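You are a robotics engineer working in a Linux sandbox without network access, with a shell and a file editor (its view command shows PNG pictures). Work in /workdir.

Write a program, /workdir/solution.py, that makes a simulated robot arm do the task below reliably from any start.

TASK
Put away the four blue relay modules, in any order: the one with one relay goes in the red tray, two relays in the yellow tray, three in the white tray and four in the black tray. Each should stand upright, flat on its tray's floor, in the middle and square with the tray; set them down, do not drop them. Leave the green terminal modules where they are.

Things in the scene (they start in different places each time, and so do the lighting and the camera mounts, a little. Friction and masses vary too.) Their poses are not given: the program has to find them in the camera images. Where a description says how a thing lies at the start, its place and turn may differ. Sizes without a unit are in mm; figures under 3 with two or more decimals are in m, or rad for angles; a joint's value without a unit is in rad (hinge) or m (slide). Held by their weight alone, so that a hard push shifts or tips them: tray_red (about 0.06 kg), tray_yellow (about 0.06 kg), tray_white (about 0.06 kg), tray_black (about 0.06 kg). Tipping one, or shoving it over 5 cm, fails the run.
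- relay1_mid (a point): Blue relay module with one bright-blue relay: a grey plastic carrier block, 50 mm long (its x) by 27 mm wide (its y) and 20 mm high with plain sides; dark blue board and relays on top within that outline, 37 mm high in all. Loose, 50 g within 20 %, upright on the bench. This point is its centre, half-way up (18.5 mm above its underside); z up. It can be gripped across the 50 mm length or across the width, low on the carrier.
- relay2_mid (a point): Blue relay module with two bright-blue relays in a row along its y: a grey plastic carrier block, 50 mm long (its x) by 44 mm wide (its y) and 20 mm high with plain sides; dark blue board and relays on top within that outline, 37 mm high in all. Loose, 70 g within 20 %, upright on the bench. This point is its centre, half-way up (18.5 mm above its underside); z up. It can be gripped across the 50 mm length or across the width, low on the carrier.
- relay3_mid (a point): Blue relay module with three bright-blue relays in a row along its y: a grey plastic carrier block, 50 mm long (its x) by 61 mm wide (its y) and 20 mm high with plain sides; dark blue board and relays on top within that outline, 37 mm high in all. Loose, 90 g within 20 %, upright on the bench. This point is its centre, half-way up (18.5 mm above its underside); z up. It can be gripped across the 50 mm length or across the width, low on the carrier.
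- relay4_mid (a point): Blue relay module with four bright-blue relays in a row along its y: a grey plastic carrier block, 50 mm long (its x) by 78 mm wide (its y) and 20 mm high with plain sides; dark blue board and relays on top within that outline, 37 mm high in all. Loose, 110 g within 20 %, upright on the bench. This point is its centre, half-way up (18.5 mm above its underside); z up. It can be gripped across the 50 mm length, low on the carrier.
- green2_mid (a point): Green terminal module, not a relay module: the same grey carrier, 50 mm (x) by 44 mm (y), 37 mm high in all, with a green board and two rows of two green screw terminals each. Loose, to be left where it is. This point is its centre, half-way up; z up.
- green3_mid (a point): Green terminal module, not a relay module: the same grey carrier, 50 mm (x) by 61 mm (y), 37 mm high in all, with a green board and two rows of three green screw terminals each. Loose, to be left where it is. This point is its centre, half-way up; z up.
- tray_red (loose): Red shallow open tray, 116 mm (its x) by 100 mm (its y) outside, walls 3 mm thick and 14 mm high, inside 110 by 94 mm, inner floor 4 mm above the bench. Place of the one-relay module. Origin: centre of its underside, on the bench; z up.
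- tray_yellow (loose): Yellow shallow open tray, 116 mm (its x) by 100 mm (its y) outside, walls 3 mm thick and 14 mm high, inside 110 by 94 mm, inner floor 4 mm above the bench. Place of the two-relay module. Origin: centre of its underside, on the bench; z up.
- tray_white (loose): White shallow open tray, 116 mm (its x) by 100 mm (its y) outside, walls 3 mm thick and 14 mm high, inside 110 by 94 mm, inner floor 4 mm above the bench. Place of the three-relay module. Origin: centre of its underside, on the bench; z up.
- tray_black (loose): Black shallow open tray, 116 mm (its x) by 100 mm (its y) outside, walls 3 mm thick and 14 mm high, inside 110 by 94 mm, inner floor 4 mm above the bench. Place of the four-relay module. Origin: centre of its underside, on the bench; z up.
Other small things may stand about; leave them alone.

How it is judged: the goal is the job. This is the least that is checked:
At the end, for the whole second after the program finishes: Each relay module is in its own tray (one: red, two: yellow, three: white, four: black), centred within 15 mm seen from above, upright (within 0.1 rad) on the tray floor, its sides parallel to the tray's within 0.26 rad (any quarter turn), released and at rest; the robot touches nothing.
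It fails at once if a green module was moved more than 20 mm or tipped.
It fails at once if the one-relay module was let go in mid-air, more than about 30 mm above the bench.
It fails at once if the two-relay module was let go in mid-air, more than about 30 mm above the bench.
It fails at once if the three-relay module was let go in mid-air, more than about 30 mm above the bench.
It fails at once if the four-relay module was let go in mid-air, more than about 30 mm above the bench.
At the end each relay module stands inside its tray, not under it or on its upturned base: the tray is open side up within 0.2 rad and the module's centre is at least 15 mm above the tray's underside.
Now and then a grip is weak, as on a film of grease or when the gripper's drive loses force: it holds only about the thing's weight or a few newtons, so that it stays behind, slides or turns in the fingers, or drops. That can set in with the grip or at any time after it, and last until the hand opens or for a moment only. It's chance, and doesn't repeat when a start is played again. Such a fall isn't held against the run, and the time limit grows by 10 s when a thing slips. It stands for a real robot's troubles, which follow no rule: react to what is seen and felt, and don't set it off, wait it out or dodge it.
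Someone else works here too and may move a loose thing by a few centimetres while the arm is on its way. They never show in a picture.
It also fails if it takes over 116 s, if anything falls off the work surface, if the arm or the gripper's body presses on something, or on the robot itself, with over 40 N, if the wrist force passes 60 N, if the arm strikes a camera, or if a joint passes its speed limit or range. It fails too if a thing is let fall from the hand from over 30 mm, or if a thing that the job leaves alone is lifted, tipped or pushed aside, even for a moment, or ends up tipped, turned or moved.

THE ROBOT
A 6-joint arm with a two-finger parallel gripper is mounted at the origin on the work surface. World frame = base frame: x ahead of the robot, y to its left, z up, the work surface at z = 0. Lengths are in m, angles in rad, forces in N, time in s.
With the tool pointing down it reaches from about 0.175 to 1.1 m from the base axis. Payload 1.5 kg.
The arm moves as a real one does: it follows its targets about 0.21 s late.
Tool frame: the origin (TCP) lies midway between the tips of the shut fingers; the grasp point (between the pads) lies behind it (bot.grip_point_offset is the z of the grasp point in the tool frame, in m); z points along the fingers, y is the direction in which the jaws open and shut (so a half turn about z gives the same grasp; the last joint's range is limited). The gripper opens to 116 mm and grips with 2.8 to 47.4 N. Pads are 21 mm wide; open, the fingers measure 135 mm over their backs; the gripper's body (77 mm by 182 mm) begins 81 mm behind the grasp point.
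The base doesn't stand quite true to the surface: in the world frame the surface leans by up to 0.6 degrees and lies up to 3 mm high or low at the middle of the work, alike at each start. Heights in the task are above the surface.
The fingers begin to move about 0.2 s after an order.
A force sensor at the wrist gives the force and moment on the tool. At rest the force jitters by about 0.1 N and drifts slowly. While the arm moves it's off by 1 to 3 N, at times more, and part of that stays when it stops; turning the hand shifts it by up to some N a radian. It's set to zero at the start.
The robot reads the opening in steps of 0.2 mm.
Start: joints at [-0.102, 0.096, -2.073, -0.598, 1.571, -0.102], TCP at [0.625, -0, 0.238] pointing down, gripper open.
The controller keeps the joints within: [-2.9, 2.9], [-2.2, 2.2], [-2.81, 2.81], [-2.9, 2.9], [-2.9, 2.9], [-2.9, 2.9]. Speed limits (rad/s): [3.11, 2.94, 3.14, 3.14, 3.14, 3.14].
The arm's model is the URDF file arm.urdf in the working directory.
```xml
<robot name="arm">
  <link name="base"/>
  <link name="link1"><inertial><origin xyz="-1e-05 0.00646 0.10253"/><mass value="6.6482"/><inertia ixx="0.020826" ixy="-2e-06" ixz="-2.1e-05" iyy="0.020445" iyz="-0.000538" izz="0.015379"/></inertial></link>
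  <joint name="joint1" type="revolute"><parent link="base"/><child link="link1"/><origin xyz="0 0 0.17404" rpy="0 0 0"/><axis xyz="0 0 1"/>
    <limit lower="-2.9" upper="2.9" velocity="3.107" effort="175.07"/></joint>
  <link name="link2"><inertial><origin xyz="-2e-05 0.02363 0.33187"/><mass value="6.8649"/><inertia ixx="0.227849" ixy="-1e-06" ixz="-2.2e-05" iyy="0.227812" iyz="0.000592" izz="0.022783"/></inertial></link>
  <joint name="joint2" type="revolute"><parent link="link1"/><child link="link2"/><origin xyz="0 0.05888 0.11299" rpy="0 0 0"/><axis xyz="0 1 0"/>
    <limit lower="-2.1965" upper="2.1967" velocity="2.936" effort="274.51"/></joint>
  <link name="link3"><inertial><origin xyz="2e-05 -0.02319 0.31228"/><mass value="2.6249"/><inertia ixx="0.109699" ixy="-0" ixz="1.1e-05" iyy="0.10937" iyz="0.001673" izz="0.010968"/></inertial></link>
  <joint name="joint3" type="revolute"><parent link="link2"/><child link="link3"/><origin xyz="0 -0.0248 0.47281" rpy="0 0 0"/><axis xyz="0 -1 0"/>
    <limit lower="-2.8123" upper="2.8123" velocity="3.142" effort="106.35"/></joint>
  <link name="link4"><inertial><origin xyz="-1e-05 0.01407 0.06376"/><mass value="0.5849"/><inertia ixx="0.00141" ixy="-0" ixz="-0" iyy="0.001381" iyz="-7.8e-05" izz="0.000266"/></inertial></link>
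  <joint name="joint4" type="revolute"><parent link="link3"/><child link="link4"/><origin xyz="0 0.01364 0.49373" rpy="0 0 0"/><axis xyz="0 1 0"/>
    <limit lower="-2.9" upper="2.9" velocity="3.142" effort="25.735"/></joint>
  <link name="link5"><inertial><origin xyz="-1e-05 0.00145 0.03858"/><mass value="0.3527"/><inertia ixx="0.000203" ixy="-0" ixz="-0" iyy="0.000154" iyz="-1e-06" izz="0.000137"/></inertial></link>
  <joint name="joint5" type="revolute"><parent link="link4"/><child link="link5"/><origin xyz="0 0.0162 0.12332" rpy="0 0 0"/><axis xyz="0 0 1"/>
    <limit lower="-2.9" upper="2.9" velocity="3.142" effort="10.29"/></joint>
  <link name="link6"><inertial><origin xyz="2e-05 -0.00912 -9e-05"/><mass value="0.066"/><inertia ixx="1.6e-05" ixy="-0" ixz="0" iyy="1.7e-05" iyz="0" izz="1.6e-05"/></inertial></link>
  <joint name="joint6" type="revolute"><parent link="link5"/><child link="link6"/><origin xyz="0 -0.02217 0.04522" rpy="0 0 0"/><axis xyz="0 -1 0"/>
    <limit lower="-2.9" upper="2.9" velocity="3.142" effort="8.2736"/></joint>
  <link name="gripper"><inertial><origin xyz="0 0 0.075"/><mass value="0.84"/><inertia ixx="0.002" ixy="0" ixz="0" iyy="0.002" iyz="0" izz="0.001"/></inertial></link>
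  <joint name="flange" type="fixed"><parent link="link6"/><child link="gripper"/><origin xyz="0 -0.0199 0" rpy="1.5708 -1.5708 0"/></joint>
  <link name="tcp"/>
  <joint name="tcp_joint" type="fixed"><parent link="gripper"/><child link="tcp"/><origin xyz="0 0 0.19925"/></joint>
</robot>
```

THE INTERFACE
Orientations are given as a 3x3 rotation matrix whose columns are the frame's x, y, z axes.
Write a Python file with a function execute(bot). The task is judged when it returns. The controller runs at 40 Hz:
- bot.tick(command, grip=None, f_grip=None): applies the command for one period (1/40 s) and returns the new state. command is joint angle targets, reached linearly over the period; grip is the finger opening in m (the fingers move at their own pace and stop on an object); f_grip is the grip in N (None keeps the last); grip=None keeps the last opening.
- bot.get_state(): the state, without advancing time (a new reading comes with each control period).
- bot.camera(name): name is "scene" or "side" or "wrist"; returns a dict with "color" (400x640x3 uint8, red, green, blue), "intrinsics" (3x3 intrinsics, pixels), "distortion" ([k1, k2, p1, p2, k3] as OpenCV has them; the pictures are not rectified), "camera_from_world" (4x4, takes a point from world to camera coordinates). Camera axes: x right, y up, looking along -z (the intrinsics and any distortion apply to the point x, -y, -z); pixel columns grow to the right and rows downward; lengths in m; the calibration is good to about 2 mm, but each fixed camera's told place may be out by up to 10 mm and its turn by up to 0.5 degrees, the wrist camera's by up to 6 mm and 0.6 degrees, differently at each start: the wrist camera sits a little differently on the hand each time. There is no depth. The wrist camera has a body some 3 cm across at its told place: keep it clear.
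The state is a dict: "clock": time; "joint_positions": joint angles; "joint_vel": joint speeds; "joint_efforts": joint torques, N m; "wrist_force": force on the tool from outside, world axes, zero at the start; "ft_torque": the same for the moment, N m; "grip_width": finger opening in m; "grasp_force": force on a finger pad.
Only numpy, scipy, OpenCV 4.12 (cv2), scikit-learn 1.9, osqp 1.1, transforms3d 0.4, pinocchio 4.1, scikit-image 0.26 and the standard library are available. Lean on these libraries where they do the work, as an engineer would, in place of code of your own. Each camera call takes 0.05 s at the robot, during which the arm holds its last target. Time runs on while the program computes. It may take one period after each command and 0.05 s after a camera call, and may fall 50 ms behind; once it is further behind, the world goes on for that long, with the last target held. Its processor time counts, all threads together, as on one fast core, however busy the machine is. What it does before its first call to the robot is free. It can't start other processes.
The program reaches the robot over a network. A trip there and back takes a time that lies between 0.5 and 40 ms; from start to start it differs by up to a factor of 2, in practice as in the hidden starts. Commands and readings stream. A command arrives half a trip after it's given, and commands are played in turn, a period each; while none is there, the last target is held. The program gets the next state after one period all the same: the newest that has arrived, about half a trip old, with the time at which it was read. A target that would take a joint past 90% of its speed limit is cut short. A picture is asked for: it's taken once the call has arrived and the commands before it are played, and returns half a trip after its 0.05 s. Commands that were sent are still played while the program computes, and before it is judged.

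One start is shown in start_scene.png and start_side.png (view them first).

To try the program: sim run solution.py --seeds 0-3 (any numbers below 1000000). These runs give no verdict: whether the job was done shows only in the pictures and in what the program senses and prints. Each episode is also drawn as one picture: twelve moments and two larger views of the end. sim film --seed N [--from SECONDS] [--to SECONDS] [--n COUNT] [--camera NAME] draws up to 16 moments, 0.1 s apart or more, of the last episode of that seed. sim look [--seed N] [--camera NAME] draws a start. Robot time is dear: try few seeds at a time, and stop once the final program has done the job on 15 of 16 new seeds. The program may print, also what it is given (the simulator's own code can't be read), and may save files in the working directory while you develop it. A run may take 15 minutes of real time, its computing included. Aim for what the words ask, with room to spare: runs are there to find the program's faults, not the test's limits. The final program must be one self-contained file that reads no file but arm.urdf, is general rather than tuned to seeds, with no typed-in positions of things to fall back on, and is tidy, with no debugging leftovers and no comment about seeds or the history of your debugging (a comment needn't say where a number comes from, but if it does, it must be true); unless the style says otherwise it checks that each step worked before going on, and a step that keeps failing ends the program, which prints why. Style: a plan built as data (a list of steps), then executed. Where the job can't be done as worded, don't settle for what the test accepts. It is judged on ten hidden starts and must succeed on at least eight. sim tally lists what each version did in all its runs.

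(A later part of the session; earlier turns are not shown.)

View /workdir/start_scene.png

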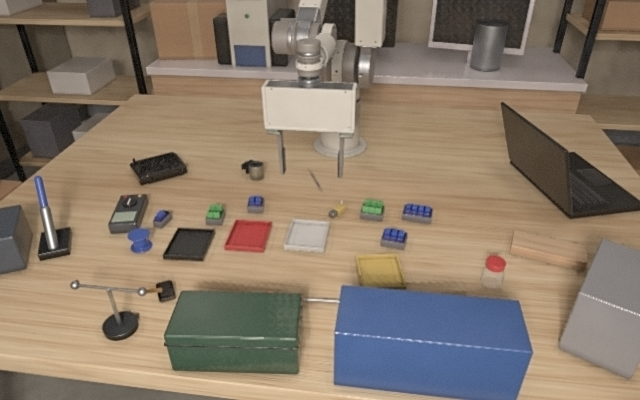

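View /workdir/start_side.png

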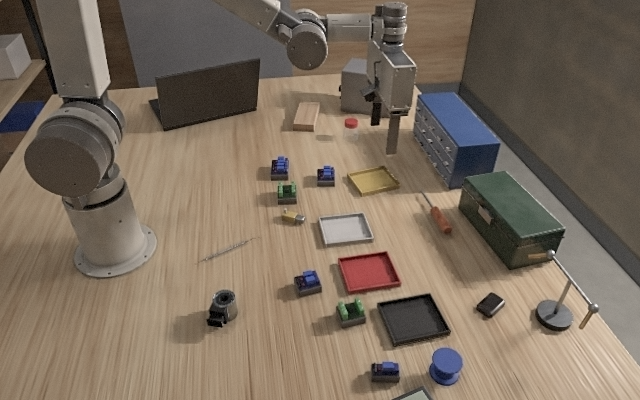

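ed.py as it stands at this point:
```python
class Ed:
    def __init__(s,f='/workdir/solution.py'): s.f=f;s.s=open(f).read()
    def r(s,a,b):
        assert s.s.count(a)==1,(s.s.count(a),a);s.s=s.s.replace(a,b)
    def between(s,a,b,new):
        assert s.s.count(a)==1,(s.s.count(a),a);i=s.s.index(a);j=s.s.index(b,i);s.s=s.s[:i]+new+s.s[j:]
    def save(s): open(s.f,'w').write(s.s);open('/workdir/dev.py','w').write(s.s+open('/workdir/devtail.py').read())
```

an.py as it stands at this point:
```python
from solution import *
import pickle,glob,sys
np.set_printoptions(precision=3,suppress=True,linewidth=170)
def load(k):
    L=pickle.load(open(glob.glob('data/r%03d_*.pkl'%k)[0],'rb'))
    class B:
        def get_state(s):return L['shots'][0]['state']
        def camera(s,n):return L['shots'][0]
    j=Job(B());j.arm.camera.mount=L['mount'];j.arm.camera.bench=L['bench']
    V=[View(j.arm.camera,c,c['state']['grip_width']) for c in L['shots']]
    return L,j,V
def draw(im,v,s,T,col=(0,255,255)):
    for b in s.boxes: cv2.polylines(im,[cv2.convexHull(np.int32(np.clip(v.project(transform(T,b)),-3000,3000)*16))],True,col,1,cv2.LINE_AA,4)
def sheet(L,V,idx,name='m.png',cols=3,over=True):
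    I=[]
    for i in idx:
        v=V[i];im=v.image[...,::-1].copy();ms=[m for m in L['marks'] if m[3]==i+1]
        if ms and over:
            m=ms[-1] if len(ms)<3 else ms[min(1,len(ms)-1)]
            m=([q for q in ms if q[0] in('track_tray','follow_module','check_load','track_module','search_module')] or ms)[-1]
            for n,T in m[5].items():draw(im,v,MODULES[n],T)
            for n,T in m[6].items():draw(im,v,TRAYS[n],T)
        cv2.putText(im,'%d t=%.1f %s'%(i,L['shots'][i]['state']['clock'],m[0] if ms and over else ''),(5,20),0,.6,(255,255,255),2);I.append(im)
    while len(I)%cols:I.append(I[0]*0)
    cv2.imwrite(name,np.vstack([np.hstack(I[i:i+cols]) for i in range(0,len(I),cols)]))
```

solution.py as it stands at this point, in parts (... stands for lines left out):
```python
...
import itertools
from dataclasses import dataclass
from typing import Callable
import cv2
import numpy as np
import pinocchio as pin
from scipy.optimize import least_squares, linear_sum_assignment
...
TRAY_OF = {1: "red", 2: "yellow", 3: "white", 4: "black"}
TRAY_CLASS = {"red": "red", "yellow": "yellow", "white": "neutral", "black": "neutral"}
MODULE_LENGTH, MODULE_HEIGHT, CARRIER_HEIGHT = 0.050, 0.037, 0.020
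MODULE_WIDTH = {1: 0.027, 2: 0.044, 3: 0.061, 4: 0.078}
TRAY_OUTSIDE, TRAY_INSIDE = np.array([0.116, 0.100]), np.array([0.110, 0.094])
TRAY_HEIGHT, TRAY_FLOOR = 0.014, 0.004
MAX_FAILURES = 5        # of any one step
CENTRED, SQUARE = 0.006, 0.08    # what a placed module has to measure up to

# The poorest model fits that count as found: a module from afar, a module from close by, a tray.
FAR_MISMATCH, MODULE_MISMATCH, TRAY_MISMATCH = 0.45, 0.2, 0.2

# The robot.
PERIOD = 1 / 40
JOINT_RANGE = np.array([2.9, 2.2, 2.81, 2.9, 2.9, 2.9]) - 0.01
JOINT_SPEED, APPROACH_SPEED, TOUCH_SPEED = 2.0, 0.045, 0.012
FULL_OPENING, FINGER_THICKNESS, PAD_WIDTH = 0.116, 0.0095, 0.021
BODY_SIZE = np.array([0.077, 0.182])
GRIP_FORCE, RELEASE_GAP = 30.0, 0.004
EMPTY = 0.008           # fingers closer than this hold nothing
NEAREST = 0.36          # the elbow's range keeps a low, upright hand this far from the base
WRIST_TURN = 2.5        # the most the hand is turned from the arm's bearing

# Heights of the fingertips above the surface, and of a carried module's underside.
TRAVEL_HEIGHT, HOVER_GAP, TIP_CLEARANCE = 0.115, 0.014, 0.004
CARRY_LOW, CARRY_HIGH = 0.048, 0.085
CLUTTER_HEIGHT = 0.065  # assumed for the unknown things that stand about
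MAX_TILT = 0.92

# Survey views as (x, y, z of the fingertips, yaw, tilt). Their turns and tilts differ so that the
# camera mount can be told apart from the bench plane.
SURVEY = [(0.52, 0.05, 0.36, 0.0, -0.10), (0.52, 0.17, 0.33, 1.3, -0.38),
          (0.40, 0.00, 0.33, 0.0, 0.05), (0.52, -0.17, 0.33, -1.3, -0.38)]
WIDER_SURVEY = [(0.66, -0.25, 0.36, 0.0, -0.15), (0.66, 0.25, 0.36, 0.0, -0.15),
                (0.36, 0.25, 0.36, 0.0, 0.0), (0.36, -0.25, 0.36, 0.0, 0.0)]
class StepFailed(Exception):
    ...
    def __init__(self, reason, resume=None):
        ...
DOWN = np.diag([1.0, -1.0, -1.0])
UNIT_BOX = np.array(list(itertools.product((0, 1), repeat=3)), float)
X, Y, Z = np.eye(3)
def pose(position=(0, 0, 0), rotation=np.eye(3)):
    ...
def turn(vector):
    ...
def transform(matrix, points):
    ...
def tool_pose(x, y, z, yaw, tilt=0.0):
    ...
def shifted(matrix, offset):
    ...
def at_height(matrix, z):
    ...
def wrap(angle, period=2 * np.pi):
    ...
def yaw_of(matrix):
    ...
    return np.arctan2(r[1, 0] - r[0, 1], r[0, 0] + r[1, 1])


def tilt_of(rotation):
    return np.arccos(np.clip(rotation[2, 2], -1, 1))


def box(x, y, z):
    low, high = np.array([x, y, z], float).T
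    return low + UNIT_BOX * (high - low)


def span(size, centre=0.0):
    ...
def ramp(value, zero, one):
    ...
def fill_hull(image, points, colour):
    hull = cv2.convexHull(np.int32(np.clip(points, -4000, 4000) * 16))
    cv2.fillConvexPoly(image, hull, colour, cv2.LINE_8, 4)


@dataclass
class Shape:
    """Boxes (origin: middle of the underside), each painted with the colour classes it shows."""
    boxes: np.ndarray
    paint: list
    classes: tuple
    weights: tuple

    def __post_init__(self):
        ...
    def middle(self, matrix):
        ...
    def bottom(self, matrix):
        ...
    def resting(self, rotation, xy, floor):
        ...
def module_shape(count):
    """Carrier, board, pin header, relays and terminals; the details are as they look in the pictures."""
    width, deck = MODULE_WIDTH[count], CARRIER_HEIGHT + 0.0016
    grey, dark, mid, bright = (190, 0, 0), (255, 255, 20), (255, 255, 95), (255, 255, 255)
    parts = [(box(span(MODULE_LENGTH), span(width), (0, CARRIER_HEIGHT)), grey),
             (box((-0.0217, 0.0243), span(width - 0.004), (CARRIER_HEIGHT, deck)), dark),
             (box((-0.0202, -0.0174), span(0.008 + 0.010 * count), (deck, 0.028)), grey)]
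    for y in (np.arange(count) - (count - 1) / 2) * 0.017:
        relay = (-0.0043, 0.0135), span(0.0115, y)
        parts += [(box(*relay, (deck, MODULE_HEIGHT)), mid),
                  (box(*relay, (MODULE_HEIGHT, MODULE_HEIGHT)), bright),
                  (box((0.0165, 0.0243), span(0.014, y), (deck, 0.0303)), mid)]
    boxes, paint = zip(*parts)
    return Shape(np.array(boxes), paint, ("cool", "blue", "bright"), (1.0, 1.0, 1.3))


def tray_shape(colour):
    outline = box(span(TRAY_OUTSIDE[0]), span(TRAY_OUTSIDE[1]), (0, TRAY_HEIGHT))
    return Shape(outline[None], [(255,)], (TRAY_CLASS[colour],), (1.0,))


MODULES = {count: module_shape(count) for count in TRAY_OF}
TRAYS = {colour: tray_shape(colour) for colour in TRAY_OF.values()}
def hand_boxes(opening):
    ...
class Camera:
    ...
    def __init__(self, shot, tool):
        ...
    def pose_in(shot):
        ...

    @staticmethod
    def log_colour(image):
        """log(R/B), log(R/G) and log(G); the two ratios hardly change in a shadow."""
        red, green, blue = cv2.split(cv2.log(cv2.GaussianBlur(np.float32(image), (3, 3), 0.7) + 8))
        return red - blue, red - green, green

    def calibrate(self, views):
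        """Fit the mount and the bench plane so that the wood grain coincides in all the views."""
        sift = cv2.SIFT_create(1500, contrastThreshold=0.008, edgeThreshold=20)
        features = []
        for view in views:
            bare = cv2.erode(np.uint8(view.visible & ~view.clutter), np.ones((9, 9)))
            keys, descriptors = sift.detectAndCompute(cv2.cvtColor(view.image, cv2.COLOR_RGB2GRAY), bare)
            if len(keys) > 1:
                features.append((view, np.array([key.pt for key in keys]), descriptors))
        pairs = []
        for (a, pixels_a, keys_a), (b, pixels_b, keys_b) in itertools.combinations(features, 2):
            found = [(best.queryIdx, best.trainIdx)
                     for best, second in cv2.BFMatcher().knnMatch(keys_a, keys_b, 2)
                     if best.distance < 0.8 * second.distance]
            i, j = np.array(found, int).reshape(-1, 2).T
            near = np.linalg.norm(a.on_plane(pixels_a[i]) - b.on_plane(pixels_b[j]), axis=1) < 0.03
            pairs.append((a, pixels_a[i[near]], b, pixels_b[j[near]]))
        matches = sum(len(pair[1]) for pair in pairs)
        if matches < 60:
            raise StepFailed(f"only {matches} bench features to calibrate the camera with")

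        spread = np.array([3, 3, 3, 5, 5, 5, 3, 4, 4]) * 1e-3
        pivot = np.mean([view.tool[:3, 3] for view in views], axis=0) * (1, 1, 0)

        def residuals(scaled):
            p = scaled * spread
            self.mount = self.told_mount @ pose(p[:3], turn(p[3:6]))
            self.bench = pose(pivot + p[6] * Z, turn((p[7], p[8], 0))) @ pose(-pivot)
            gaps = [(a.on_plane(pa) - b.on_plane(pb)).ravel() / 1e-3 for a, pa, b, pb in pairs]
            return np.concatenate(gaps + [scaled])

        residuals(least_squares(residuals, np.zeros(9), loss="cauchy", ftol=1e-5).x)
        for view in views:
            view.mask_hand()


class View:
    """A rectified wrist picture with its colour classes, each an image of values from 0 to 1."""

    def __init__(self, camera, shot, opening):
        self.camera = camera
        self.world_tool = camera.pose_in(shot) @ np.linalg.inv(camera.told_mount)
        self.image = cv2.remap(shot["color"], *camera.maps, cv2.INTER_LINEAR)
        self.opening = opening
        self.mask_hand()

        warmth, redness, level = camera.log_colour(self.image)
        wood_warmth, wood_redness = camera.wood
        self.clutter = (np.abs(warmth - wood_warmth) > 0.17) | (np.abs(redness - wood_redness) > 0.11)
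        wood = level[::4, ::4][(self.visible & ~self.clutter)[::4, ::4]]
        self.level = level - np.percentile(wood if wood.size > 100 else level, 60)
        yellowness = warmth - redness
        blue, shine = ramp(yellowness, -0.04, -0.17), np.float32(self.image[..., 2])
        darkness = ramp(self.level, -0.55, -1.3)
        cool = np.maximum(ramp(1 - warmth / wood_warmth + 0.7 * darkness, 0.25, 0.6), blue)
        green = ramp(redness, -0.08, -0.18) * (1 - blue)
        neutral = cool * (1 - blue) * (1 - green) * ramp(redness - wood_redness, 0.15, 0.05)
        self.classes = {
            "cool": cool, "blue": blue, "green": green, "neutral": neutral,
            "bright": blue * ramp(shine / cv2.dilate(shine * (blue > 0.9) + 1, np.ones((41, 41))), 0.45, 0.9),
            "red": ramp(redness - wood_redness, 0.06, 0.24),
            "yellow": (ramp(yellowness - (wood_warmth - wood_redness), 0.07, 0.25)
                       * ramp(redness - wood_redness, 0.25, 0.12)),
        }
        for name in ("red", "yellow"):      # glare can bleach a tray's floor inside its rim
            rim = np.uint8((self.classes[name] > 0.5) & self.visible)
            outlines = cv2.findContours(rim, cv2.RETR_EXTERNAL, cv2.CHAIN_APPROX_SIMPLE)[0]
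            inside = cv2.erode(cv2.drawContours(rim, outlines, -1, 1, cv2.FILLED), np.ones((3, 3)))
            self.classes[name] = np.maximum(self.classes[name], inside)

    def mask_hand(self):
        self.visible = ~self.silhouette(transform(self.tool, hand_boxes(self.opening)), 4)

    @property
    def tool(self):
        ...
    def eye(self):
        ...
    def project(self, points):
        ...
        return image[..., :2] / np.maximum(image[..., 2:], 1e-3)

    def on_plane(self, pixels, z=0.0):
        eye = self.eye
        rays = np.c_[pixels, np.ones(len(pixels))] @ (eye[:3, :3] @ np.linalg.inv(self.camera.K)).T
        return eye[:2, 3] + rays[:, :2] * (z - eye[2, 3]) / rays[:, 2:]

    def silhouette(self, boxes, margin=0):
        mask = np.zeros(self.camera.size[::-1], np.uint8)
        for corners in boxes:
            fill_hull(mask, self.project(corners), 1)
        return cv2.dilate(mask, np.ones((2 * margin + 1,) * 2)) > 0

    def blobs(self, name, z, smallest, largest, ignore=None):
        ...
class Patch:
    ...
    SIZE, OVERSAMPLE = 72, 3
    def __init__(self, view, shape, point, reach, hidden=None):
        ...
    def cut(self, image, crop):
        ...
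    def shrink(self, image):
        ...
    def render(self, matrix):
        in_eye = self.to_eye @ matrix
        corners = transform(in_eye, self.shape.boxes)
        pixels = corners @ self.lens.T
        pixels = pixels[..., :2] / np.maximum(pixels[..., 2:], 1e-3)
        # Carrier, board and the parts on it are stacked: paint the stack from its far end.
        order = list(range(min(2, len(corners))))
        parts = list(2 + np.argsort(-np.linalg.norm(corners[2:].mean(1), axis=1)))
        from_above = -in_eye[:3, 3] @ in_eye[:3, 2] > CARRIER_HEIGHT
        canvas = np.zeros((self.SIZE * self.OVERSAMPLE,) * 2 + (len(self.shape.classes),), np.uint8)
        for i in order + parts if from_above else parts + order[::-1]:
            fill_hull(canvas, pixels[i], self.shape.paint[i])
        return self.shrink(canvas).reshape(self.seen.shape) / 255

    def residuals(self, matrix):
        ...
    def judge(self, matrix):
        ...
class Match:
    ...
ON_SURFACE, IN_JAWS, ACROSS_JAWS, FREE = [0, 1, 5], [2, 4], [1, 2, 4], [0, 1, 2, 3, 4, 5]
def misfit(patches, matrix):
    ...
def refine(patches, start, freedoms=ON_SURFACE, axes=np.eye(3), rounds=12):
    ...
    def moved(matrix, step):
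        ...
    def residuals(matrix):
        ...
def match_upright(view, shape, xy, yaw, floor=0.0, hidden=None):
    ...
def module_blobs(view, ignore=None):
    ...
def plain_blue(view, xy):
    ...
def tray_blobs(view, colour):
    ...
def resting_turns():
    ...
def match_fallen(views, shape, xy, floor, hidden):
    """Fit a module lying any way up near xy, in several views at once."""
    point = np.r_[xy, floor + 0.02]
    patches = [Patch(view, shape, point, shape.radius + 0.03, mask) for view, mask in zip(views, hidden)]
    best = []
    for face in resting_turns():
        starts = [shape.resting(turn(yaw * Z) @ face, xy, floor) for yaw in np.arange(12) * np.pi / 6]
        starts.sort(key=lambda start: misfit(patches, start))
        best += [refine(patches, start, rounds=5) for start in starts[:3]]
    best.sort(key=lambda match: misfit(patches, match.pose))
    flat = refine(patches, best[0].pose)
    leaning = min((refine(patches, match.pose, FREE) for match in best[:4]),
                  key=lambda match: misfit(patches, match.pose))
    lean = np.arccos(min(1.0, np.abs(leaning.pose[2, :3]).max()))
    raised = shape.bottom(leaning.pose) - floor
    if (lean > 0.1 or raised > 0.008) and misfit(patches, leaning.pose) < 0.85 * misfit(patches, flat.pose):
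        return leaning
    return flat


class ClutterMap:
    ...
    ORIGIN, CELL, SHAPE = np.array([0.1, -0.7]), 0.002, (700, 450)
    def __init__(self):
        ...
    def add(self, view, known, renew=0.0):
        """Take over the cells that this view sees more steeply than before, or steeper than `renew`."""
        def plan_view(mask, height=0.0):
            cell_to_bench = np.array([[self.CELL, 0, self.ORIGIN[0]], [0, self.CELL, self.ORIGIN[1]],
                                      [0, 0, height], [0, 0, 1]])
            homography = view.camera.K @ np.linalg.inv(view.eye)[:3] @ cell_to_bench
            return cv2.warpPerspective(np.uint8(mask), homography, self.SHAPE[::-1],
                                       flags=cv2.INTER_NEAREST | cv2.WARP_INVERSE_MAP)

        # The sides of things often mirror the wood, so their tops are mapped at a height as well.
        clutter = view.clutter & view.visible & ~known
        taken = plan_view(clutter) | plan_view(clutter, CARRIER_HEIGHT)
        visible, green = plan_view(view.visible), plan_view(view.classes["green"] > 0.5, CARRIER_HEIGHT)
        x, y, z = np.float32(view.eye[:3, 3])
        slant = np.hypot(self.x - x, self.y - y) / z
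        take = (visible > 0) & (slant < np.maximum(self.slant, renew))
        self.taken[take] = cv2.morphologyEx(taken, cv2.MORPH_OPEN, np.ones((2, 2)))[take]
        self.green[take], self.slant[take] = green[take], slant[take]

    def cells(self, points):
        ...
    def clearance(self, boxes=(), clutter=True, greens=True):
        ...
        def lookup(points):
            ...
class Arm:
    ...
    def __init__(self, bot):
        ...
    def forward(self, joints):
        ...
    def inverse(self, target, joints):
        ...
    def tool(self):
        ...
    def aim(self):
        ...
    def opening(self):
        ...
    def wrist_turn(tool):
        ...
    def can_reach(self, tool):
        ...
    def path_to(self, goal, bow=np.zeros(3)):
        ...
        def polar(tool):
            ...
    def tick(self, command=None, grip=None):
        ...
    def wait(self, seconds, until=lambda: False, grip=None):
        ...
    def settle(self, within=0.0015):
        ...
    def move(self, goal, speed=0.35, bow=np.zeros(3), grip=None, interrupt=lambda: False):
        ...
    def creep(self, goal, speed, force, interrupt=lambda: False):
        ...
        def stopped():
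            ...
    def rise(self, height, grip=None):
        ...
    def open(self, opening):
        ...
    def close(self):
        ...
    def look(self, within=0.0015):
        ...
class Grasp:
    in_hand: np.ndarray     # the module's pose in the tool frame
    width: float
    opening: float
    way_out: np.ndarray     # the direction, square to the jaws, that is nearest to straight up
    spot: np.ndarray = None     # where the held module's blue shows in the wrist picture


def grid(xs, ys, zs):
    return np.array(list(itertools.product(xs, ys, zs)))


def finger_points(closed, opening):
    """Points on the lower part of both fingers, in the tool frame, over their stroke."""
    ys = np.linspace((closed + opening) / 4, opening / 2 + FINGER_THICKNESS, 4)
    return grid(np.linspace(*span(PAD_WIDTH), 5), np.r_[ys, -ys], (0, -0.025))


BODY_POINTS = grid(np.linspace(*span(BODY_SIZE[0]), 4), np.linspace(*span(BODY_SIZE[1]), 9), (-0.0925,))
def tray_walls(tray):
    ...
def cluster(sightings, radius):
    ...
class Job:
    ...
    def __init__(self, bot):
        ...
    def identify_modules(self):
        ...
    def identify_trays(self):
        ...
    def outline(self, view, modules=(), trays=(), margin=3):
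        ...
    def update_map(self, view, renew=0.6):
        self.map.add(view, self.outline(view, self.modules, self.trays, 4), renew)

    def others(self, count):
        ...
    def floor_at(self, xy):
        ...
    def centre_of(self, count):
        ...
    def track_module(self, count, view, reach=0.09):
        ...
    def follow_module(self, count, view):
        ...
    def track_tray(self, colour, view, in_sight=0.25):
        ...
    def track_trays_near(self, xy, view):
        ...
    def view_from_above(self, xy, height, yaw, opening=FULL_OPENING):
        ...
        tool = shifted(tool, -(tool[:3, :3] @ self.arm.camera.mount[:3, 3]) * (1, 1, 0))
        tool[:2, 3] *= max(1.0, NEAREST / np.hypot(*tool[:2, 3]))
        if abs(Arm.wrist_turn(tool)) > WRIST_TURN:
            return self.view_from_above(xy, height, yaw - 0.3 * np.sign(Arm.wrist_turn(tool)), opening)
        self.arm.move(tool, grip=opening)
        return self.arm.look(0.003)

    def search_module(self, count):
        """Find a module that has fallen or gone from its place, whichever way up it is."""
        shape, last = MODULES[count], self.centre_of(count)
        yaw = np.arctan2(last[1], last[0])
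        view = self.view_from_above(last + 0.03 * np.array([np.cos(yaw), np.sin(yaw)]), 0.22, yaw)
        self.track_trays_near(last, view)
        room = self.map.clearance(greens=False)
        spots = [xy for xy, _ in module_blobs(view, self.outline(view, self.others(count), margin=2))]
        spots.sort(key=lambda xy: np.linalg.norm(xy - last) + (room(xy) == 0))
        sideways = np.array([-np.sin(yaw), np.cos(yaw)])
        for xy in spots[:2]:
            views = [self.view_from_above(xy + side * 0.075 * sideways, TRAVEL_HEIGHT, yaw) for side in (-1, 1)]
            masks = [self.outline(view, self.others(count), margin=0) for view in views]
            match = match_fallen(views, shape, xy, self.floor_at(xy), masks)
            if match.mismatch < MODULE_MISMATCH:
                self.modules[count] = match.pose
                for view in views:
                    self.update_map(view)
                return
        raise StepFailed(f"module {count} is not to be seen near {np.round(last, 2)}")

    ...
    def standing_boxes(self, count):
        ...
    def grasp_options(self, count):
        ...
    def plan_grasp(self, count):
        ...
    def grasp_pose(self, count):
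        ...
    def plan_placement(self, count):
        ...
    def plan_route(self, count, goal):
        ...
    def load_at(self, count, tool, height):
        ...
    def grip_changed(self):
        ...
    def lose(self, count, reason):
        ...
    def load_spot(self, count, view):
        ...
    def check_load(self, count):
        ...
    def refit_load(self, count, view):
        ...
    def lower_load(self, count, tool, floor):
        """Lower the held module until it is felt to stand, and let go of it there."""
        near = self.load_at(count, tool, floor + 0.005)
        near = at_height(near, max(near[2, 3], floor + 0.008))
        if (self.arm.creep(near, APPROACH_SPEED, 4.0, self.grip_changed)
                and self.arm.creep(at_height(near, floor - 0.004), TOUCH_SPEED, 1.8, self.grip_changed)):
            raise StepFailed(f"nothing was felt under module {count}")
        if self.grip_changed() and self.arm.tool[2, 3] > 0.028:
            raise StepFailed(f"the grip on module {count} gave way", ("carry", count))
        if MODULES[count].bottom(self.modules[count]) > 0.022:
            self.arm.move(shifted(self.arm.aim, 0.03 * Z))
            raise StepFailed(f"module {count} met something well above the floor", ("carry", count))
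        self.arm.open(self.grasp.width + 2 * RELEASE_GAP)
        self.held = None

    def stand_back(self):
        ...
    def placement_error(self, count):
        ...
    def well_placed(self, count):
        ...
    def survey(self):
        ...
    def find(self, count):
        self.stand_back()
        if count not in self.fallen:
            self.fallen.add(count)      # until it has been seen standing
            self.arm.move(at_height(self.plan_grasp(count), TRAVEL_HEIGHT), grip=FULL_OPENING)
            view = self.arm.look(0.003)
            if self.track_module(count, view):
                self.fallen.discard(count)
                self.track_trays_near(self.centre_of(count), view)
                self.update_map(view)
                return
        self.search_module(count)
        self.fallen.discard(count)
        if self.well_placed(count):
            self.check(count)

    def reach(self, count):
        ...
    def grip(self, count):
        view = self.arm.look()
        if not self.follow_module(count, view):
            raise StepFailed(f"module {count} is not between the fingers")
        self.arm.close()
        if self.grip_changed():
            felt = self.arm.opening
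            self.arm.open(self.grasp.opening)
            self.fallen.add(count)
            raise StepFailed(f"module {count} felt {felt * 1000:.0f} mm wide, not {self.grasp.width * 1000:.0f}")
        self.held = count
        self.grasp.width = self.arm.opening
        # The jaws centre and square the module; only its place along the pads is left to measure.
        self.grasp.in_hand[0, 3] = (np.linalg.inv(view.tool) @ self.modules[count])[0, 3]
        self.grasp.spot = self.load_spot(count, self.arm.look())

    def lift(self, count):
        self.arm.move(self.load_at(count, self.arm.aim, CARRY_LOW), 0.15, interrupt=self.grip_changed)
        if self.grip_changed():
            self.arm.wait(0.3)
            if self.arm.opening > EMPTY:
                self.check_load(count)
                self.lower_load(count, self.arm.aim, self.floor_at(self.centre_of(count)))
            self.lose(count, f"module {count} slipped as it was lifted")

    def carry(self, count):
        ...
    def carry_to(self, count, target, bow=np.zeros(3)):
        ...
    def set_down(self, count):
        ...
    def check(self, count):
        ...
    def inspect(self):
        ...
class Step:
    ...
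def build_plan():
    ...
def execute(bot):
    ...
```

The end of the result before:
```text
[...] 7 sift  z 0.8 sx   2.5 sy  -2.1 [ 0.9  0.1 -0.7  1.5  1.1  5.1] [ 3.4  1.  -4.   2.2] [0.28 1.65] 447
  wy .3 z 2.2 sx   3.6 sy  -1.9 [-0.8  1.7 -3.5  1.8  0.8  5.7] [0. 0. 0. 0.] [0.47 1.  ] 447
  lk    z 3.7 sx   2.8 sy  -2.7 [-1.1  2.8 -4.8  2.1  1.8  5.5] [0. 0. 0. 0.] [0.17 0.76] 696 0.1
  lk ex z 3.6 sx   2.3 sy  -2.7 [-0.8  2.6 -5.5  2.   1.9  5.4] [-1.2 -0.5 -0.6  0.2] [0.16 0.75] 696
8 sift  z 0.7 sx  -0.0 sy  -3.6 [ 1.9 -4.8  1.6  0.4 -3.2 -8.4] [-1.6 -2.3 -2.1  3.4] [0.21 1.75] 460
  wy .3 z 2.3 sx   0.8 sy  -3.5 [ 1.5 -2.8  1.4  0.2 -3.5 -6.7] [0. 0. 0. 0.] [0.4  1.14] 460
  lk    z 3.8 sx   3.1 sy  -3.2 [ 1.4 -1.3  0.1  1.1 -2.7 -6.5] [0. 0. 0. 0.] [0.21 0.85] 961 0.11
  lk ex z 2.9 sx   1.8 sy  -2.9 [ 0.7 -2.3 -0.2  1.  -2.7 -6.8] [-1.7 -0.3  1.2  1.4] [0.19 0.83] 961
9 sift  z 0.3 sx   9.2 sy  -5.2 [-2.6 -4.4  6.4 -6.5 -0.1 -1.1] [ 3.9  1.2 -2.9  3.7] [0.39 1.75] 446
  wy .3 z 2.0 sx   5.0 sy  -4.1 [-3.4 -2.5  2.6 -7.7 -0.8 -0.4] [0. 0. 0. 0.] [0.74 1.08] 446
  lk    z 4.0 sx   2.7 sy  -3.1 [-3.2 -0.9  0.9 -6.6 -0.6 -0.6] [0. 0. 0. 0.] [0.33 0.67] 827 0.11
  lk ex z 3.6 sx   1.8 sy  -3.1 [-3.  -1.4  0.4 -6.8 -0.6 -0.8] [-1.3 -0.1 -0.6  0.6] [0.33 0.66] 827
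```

```bash
cd /workdir; python - <<'E'
from ed import Ed
e=Ed()
e.between("    def calibrate(self","class View:",'''    def calibrate(self, views):
        """Fit the mount and the bench plane so that the wood grain coincides in all the views."""
        spread = np.array([3, 3, 3, 5, 5, 5, 3, 4, 4]) * 1e-3       # expected size of each error
        pivot = np.mean([view.tool[:3, 3] for view in views], axis=0) * (1, 1, 0)

        def residuals(scaled, pairs):
            p = scaled * spread
            self.mount = self.told_mount @ pose(p[:3], turn(p[3:6]))
            self.bench = pose(pivot + p[6] * Z, turn((p[7], p[8], 0))) @ pose(-pivot)
            gaps = [(weights @ (a.on_plane(pixels_a) - b.on_plane(pixels_b))[..., None]).ravel()
                    for a, pixels_a, b, pixels_b, weights in pairs]
            return np.concatenate(gaps + [scaled])

        estimate = np.zeros(9)
        for matcher in (match_keypoints, match_grain):
            pairs = list(matcher(views))
            matches = sum(len(pair[1]) for pair in pairs)
            if matches < 60:
                raise StepFailed(f"only {matches} bench features to calibrate the camera with")
            estimate = least_squares(residuals, estimate, loss="cauchy", ftol=1e-5, args=(pairs,)).x
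            residuals(estimate, pairs)      # leaves the estimate in place
            for view in views:
                view.mask_hand()


def match_keypoints(views):
    """Rough correspondences on the bare bench: (view, pixels, other view, pixels, weight)."""
    sift = cv2.SIFT_create(1500, contrastThreshold=0.008, edgeThreshold=20)
    features = []
    for view in views:
        bare = cv2.erode(np.uint8(view.visible & ~view.clutter), np.ones((9, 9)))
        keys, descriptors = sift.detectAndCompute(cv2.cvtColor(view.image, cv2.COLOR_RGB2GRAY), bare)
        if len(keys) > 1:
            features.append((view, np.array([key.pt for key in keys]), descriptors))
    for (a, pixels_a, keys_a), (b, pixels_b, keys_b) in itertools.combinations(features, 2):
        found = [(best.queryIdx, best.trainIdx) for best, second in cv2.BFMatcher().knnMatch(keys_a, keys_b, 2)
                 if best.distance < 0.8 * second.distance]
        i, j = np.array(found, int).reshape(-1, 2).T
        near = np.linalg.norm(a.on_plane(pixels_a[i]) - b.on_plane(pixels_b[j]), axis=1) < 0.03
        yield a, pixels_a[i[near]], b, pixels_b[j[near]], np.eye(2) / 0.001


def match_grain(views):
    """Fine correspondences, by optical flow between plan views that already nearly coincide."""
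    origin, cell, shape, window = np.array([0.2, -0.6]), 0.0013, (920, 540), (31, 31)
    plans = []
    for view in views:
        grain = view.plan(np.log(np.float32(view.image[..., 1]) + 8), origin, cell, shape, 0.0, cv2.INTER_CUBIC)
        grain = cv2.GaussianBlur(grain, (0, 0), 1) - cv2.GaussianBlur(grain, (0, 0), 3)
        bare = view.plan(np.uint8(view.visible & ~view.clutter & (view.level > -0.45)), origin, cell, shape)
        plans.append((view, np.uint8(np.clip(128 + 1500 * grain, 0, 255)), cv2.erode(bare, np.ones((41, 41)))))
    spots = grid(range(18, shape[1] - 18, 18), range(18, shape[0] - 18, 18))
    for (a, grain_a, bare_a), (b, grain_b, bare_b) in itertools.combinations(plans, 2):
        starts = np.float32(spots[(bare_a & bare_b)[spots[:, 1], spots[:, 0]] > 0])
        if len(starts) == 0:
            continue
        ends, status, _ = cv2.calcOpticalFlowPyrLK(grain_a, grain_b, starts, None, winSize=window, maxLevel=0)
        good = (status[:, 0] > 0) & (np.linalg.norm(ends - starts, axis=1) < 4)
        # A match is sharp across the grain and vague along it.
        slopes = [np.reshape(np.gradient(np.float32(cv2.getRectSubPix(grain_a, window, tuple(start))))[::-1], (2, -1))
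                  for start in starts[good].tolist()]
        directions = np.linalg.eigh(np.reshape([s @ s.T for s in slopes], (-1, 2, 2)))[1]
        weights = np.array([[1 / 0.0015], [1 / 0.0003]]) * directions.transpose(0, 2, 1)
        pixels_a, pixels_b = (view.project(np.c_[origin + points[good] * cell, np.zeros(good.sum())])
                              for view, points in ((a, starts), (b, ends)))
        yield a, pixels_a, b, pixels_b, weights


''')
e.r("    def silhouette(self",'''    def plan(self, image, origin, cell, shape, z=0.0, interpolation=cv2.INTER_NEAREST):
        """Resample an image of this view onto a level grid at height z (columns along x)."""
        cell_to_bench = np.array([[cell, 0, origin[0]], [0, cell, origin[1]], [0, 0, z], [0, 0, 1]])
        homography = self.camera.K @ np.linalg.inv(self.eye)[:3] @ cell_to_bench
        return cv2.warpPerspective(image, homography, shape[::-1], flags=interpolation | cv2.WARP_INVERSE_MAP)

    def silhouette(self''')
e.between("        def plan_view(mask","        # The sides of things",'''        def plan_view(mask, height=0.0):
            return view.plan(np.uint8(mask), self.ORIGIN, self.CELL, self.SHAPE, height)

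''')
e.r('''def grid(xs, ys, zs):
    return np.array(list(itertools.product(xs, ys, zs)))


''','')
e.r("def box(x, y, z):",'''def grid(*axes):
    return np.array(list(itertools.product(*axes)))


def box(x, y, z):''')
e.r("0.115, 0.014, 0.004","0.115, 0.014, 0.006")
e.r("2.0, 0.045, 0.012","2.0, 0.045, 0.010")
# rendering: sides and upward face
e.r('"""Boxes (origin: middle of the underside), each painted with the colour classes it shows."""','"""Boxes (origin: middle of the underside), each with the colour classes of its sides and top."""')
e.between("    grey, dark, mid, bright","    boxes, paint = zip",'''    grey, dark = ((160, 0, 0), (255, 0, 0)), ((255, 255, 20),) * 2
    mid, bright = ((255, 255, 95),) * 2, ((255, 255, 95), (255, 255, 255))
    parts = [(box(span(MODULE_LENGTH), span(width), (0, CARRIER_HEIGHT)), grey),
             (box((-0.0217, 0.0243), span(width - 0.004), (CARRIER_HEIGHT, deck)), dark),
             (box((-0.0202, -0.0174), span(0.008 + 0.010 * count), (deck, 0.028)), grey)]
    for y in (np.arange(count) - (count - 1) / 2) * 0.017:
        parts += [(box((-0.0043, 0.0135), span(0.0115, y), (deck, MODULE_HEIGHT)), bright),
                  (box((0.0165, 0.0243), span(0.014, y), (deck, 0.0303)), mid)]
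''')
e.r("[(255,)], (TRAY_CLASS","[((255,),) * 2], (TRAY_CLASS")
e.r('''        for i in order + parts if from_above else parts + order[::-1]:
            fill_hull(canvas, pixels[i], self.shape.paint[i])
''','''        axis = np.argmax(np.abs(matrix[2, :3]))
        upper_face = UNIT_BOX[:, axis] == (matrix[2, axis] > 0)
        for i in order + parts if from_above else parts + order[::-1]:
            side, top = self.shape.paint[i]
            fill_hull(canvas, pixels[i], side)
            if top != side:
                fill_hull(canvas, pixels[i, upper_face], top)
''')
e.r('''    best = []
    for face in resting_turns():''','''    for patch in patches:
        patch.weight[..., 2] *= 0.5     # which part looks brightest depends on the way up
    best = []
    for face in resting_turns():''')
e.r('''        self.map.add(view, self.outline(view, self.modules, self.trays, 4), renew)
''','''        hulls = view.silhouette([transform(self.modules[n], MODULES[n].corners) for n in self.modules], 6)
        self.map.add(view, hulls | self.outline(view, trays=self.trays, margin=4), renew)
''')
e.between('''        near = self.load_at(count, tool, floor + 0.005)''','''        if self.grip_changed() and self''','''        # The fingertips stay off the floor, even if the module slides up between them unfelt.
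        tips = transform(tool, finger_points(self.grasp.width, self.grasp.width))[:, 2].min()
        lowest = shifted(tool, (floor + 0.003 - tips) * Z)
        near = at_height(tool, max(self.load_at(count, tool, floor + 0.004)[2, 3], lowest[2, 3] + 0.002))
        if self.arm.creep(near, APPROACH_SPEED, 4.0, self.grip_changed):
            self.arm.creep(lowest, TOUCH_SPEED, 1.8, self.grip_changed)
''')
e.r('''        if self.grip_changed():
            felt''','''        if self.modules[count][2, 2] < 0.5:     # on its side, its length and width can be confused
            self.grasp.width = min(MODULE_LENGTH, MODULE_WIDTH[count], key=lambda w: abs(w - self.arm.opening))
        if self.grip_changed():
            felt''')
e.save()
E
cat > t9.py <<'E'
from an import *
import time
for k in range(1,12):
    L,j,V=load(k);cam=j.arm.camera;cam.mount=cam.told_mount;cam.bench=np.eye(4);[v.mask_hand() for v in V[1:6]];t=time.time();cam.calibrate(V[1:6])
    print(k,'%.1f'%(transform(cam.bench,np.array([.55,0,0]))[2]*1e3),cam.bench[2,:2]*1e3,round(time.time()-t,2))
[v.mask_hand() for v in V]
I=[]
for m in [m for m in L['marks'] if m[0]=='search_module']:
    n=m[1];j.modules=m[5];j.trays=m[6];vs=V[m[3]-2:m[3]];s=MODULES[n];t=time.time()
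    xy=min((xy for xy,_ in module_blobs(V[m[3]-3])),key=lambda xy:np.linalg.norm(xy-j.centre_of(n)))
    r=match_fallen(vs,s,xy,j.floor_at(xy),[j.outline(v,j.others(n),margin=0) for v in vs]);print(n,r.pose[2],r.mismatch,time.time()-t)
    P=[Patch(v,s,np.r_[xy,.02],s.radius+.03) for v in vs];I.append(np.vstack([cv2.resize(np.uint8(255*a),(216,216)) for p in P for a in (p.seen,p.render(r.pose))]))
cv2.imwrite('m.png',np.hstack(I))
E
OMP_NUM_THREADS=1 python t9.py
```

View /workdir/m.png

```text
1 3.9 [ 2.435 -3.266] 0.71
2 3.5 [ 1.304 -2.734] 0.63
3 3.9 [ 3.985 -3.223] 0.62
4 3.5 [ 3.367 -2.825] 0.61
5 3.6 [ 4.39 -3.59] 0.6
6 3.6 [ 1.726 -2.596] 0.65
7 3.4 [ 2.388 -2.618] 0.63
8 3.7 [ 2.679 -3.008] 0.68
9 4.0 [ 2.637 -2.966] 0.64
10 3.5 [ 3.367 -2.825] 0.61
11 3.6 [ 4.39 -3.59] 0.61
1 [0.03  0.008 1.    0.013] 0.019998103 0.48137497901916504
2 [0. 0. 1. 0.] 0.011689603 0.5439133644104004
2 [1.    0.    0.    0.025] 0.067144245 0.68316650390625
2 [1.    0.    0.    0.025] 0.06643051 0.7214095592498779
2 [1.    0.    0.    0.025] 0.066369 0.6930735111236572
2 [1.    0.    0.    0.025] 0.06801945 0.7122683525085449
2 [1.    0.    0.    0.025] 0.06740436 0.6617965698242188
```

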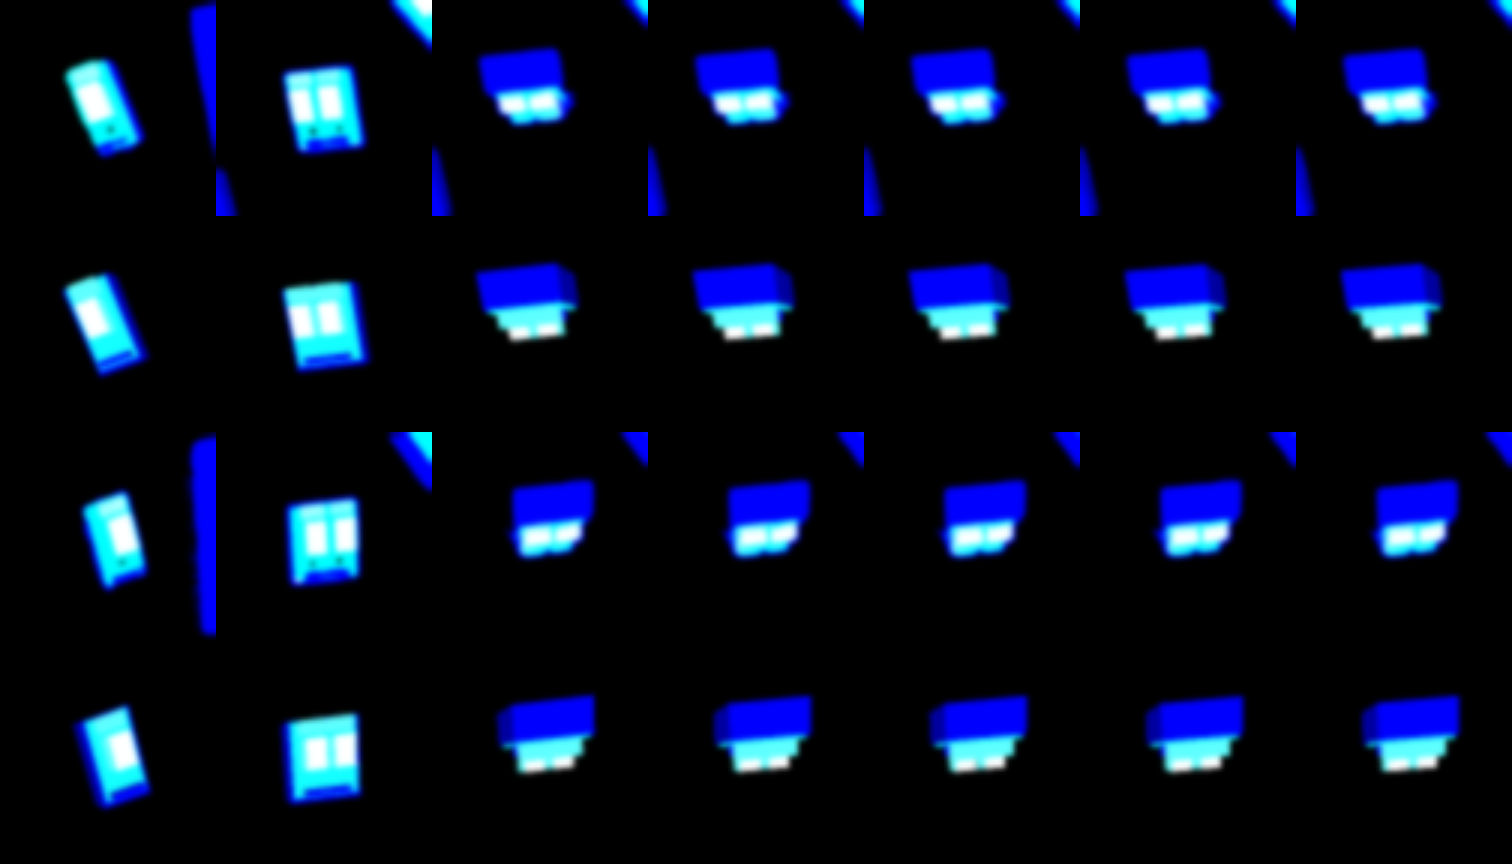

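```bash
cd /workdir; (cat dev.py; echo "TOUCH=False;MODES={1:[('side',0)],3:[('wall',(.04,0,.2))]}"; cat sab.py) > s1.py
(cat dev.py; echo "TOUCH=False;MODES={1:[('wall',(.042,0,0.05))],2:[('side',1)]}"; cat sab.py) > s2.py
(cat dev.py; echo "TOUCH=False;MODES={2:[('wall',(0,.035,0.3))],4:[('side',0)]}"; cat sab.py) > s3.py
sim run s1.py --seeds 7;  sim run s2.py --seeds 5; sim run s3.py --seeds 8
```

```text
seed 7: ran (91.86 s, 3.21 s of it while the program computed)
  peaks (forces smoothed over 0.04 s; joint_speed as a share of its limit): {'wrist_N': 7.48, 'joint_speed': 0.6}
  printed:
    t=6.4 mount [1.285 0.356 0.617] [ 5.336 -2.335  4.828] bench z(.55,0) 3.5 [ 3.367 -2.825]
      touch: module bottom -3.9 mm over floor world tcp [438.136 222.971  13.229]
    20.3 s, carry: SABOTAGE side
      search 1 [0.435 0.212 0.013] z axis [0.168 0.986 0.   ]
    module 1 has slid 6 mm and turned 0.09 rad in the fingers
      touch: module bottom -2.8 mm over floor world tcp [628.321 -81.874  22.711]
    module 1 is 4.9 mm and 0.005 rad off in the red tray
      touch: module bottom -1.0 mm over floor world tcp [627.256  71.845  12.613]
    module 2 is 1.5 mm and 0.002 rad off in the yellow tray
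      touch: module bottom -1.3 mm over floor world tcp [662.095 268.29   21.768]
    60.9 s, carry: SABOTAGE wall
      search 3 [0.662 0.261 0.011] z axis [-0.008 -0.15   0.989]
      touch: module bottom 2.3 mm over floor world tcp [661.539 225.953  15.516]
    module 3 is 0.9 mm and 0.008 rad off in the white tray
      touch: module bottom -0.8 mm over floor world tcp [ 632.396 -234.533   13.621]
    module 4 is 1.2 mm and 0.012 rad off in the black tray
    All four modules are in their trays after 90.2 s.
    data/r012_457.pkl
seed 7 drawn, picture: /workdir/pics/film_16_7.png
1 run
seed 5: ran (127.35 s, 5.57 s of it while the program computed)
  peaks (forces smoothed over 0.04 s; joint_speed as a share of its limit): {'wrist_N': 7.8, 'joint_speed': 0.6}
  printed:
    t=6.4 mount [-2.75   5.212 -1.877] [-0.363  1.634 -5.261] bench z(.55,0) 3.6 [ 4.39 -3.59]
      touch: module bottom -1.5 mm over floor world tcp [ 629.526 -111.749   22.915]
    19.9 s, carry: SABOTAGE wall
      search 1 [ 0.629 -0.1    0.014] z axis [0.109 0.98  0.165]
      touch: module bottom 3.3 mm over floor world tcp [635.35  -76.547  24.212]
    36.8 s, check: module 1 is 1.7 mm and 0.128 rad off in the red tray
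    43.2 s, lift: module 1 slipped as it was lifted
      search 1 [ 0.636 -0.071  0.004] z axis [0. 0. 1.]
      touch: module bottom -0.1 mm over floor world tcp [634.9   -69.025  14.145]
    module 1 is 0.4 mm and 0.001 rad off in the red tray
      touch: module bottom 1.3 mm over floor world tcp [ 431.849 -232.18    29.899]
    68.5 s, carry: SABOTAGE side
      search 2 [ 0.444 -0.237  0.025] z axis [-0.937  0.348  0.   ]
      touch: module bottom -1.6 mm over floor world tcp [656.729  74.848  18.799]
    module 2 is 3.7 mm and 0.010 rad off in the yellow tray
      touch: module bottom -0.9 mm over floor world tcp [636.269 230.634  12.334]
    module 3 is 0.3 mm and 0.005 rad off in the white tray
    108.5 s, lift: module 4 slipped as it was lifted
      search 4 [ 0.465 -0.342  0.   ] z axis [0. 0. 1.]
      touch: module bottom -0.8 mm over floor world tcp [ 619.987 -222.304   13.948]
    module 4 is 1.4 mm and 0.005 rad off in the black tray
    All four modules are in their trays after 125.6 s.
    data/r013_885.pkl
seed 5 drawn, picture: /workdir/pics/film_17_5.png
1 run
seed 8: ran (105.85 s, 4.12 s of it while the program computed)
  peaks (forces smoothed over 0.04 s; joint_speed as a share of its limit): {'wrist_N': 10.89, 'joint_speed': 0.61}; upsets: ['relay1 was moved 16 mm at 9.4 s']
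  printed:
    t=6.5 mount [ 1.415 -1.316  0.146] [ 1.136 -2.764 -6.653] bench z(.55,0) 3.7 [ 2.679 -3.008]
      touch: module bottom -0.7 mm over floor world tcp [ 624.69  -313.999   14.153]
    module 1 is 1.5 mm and 0.002 rad off in the red tray
    28.3 s, lift: module 2 slipped as it was lifted
      search 2 [ 0.409 -0.303  0.   ] z axis [0. 0. 1.]
      touch: module bottom -0.5 mm over floor world tcp [517.38  -38.74   23.225]
    43.0 s, carry: SABOTAGE wall
      search 2 [ 0.517 -0.039  0.008] z axis [ 0.117 -0.003  0.993]
      touch: module bottom 0.3 mm over floor world tcp [550.666 -30.377  15.015]
    module 2 is 1.3 mm and 0.007 rad off in the yellow tray
      touch: module bottom -0.3 mm over floor world tcp [598.598 184.271  12.941]
    module 3 is 1.7 mm and 0.006 rad off in the white tray
      touch: module bottom -2.0 mm over floor world tcp [ 502.917 -335.199   42.005]
    81.3 s, carry: SABOTAGE side
      search 4 [ 0.502 -0.347  0.039] z axis [0.114 0.993 0.   ]
      touch: module bottom 0.6 mm over floor world tcp [706.947   8.965  22.388]
    module 4 is 4.0 mm and 0.018 rad off in the black tray
    module 1 is 1.1 mm and 0.009 rad off in the red tray
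    module 4 is 4.6 mm and 0.019 rad off in the black tray
    All four modules are in their trays after 104.3 s.
    data/r014_4.pkl
seed 8 drawn, picture: /workdir/pics/film_18_8.png
1 run
```

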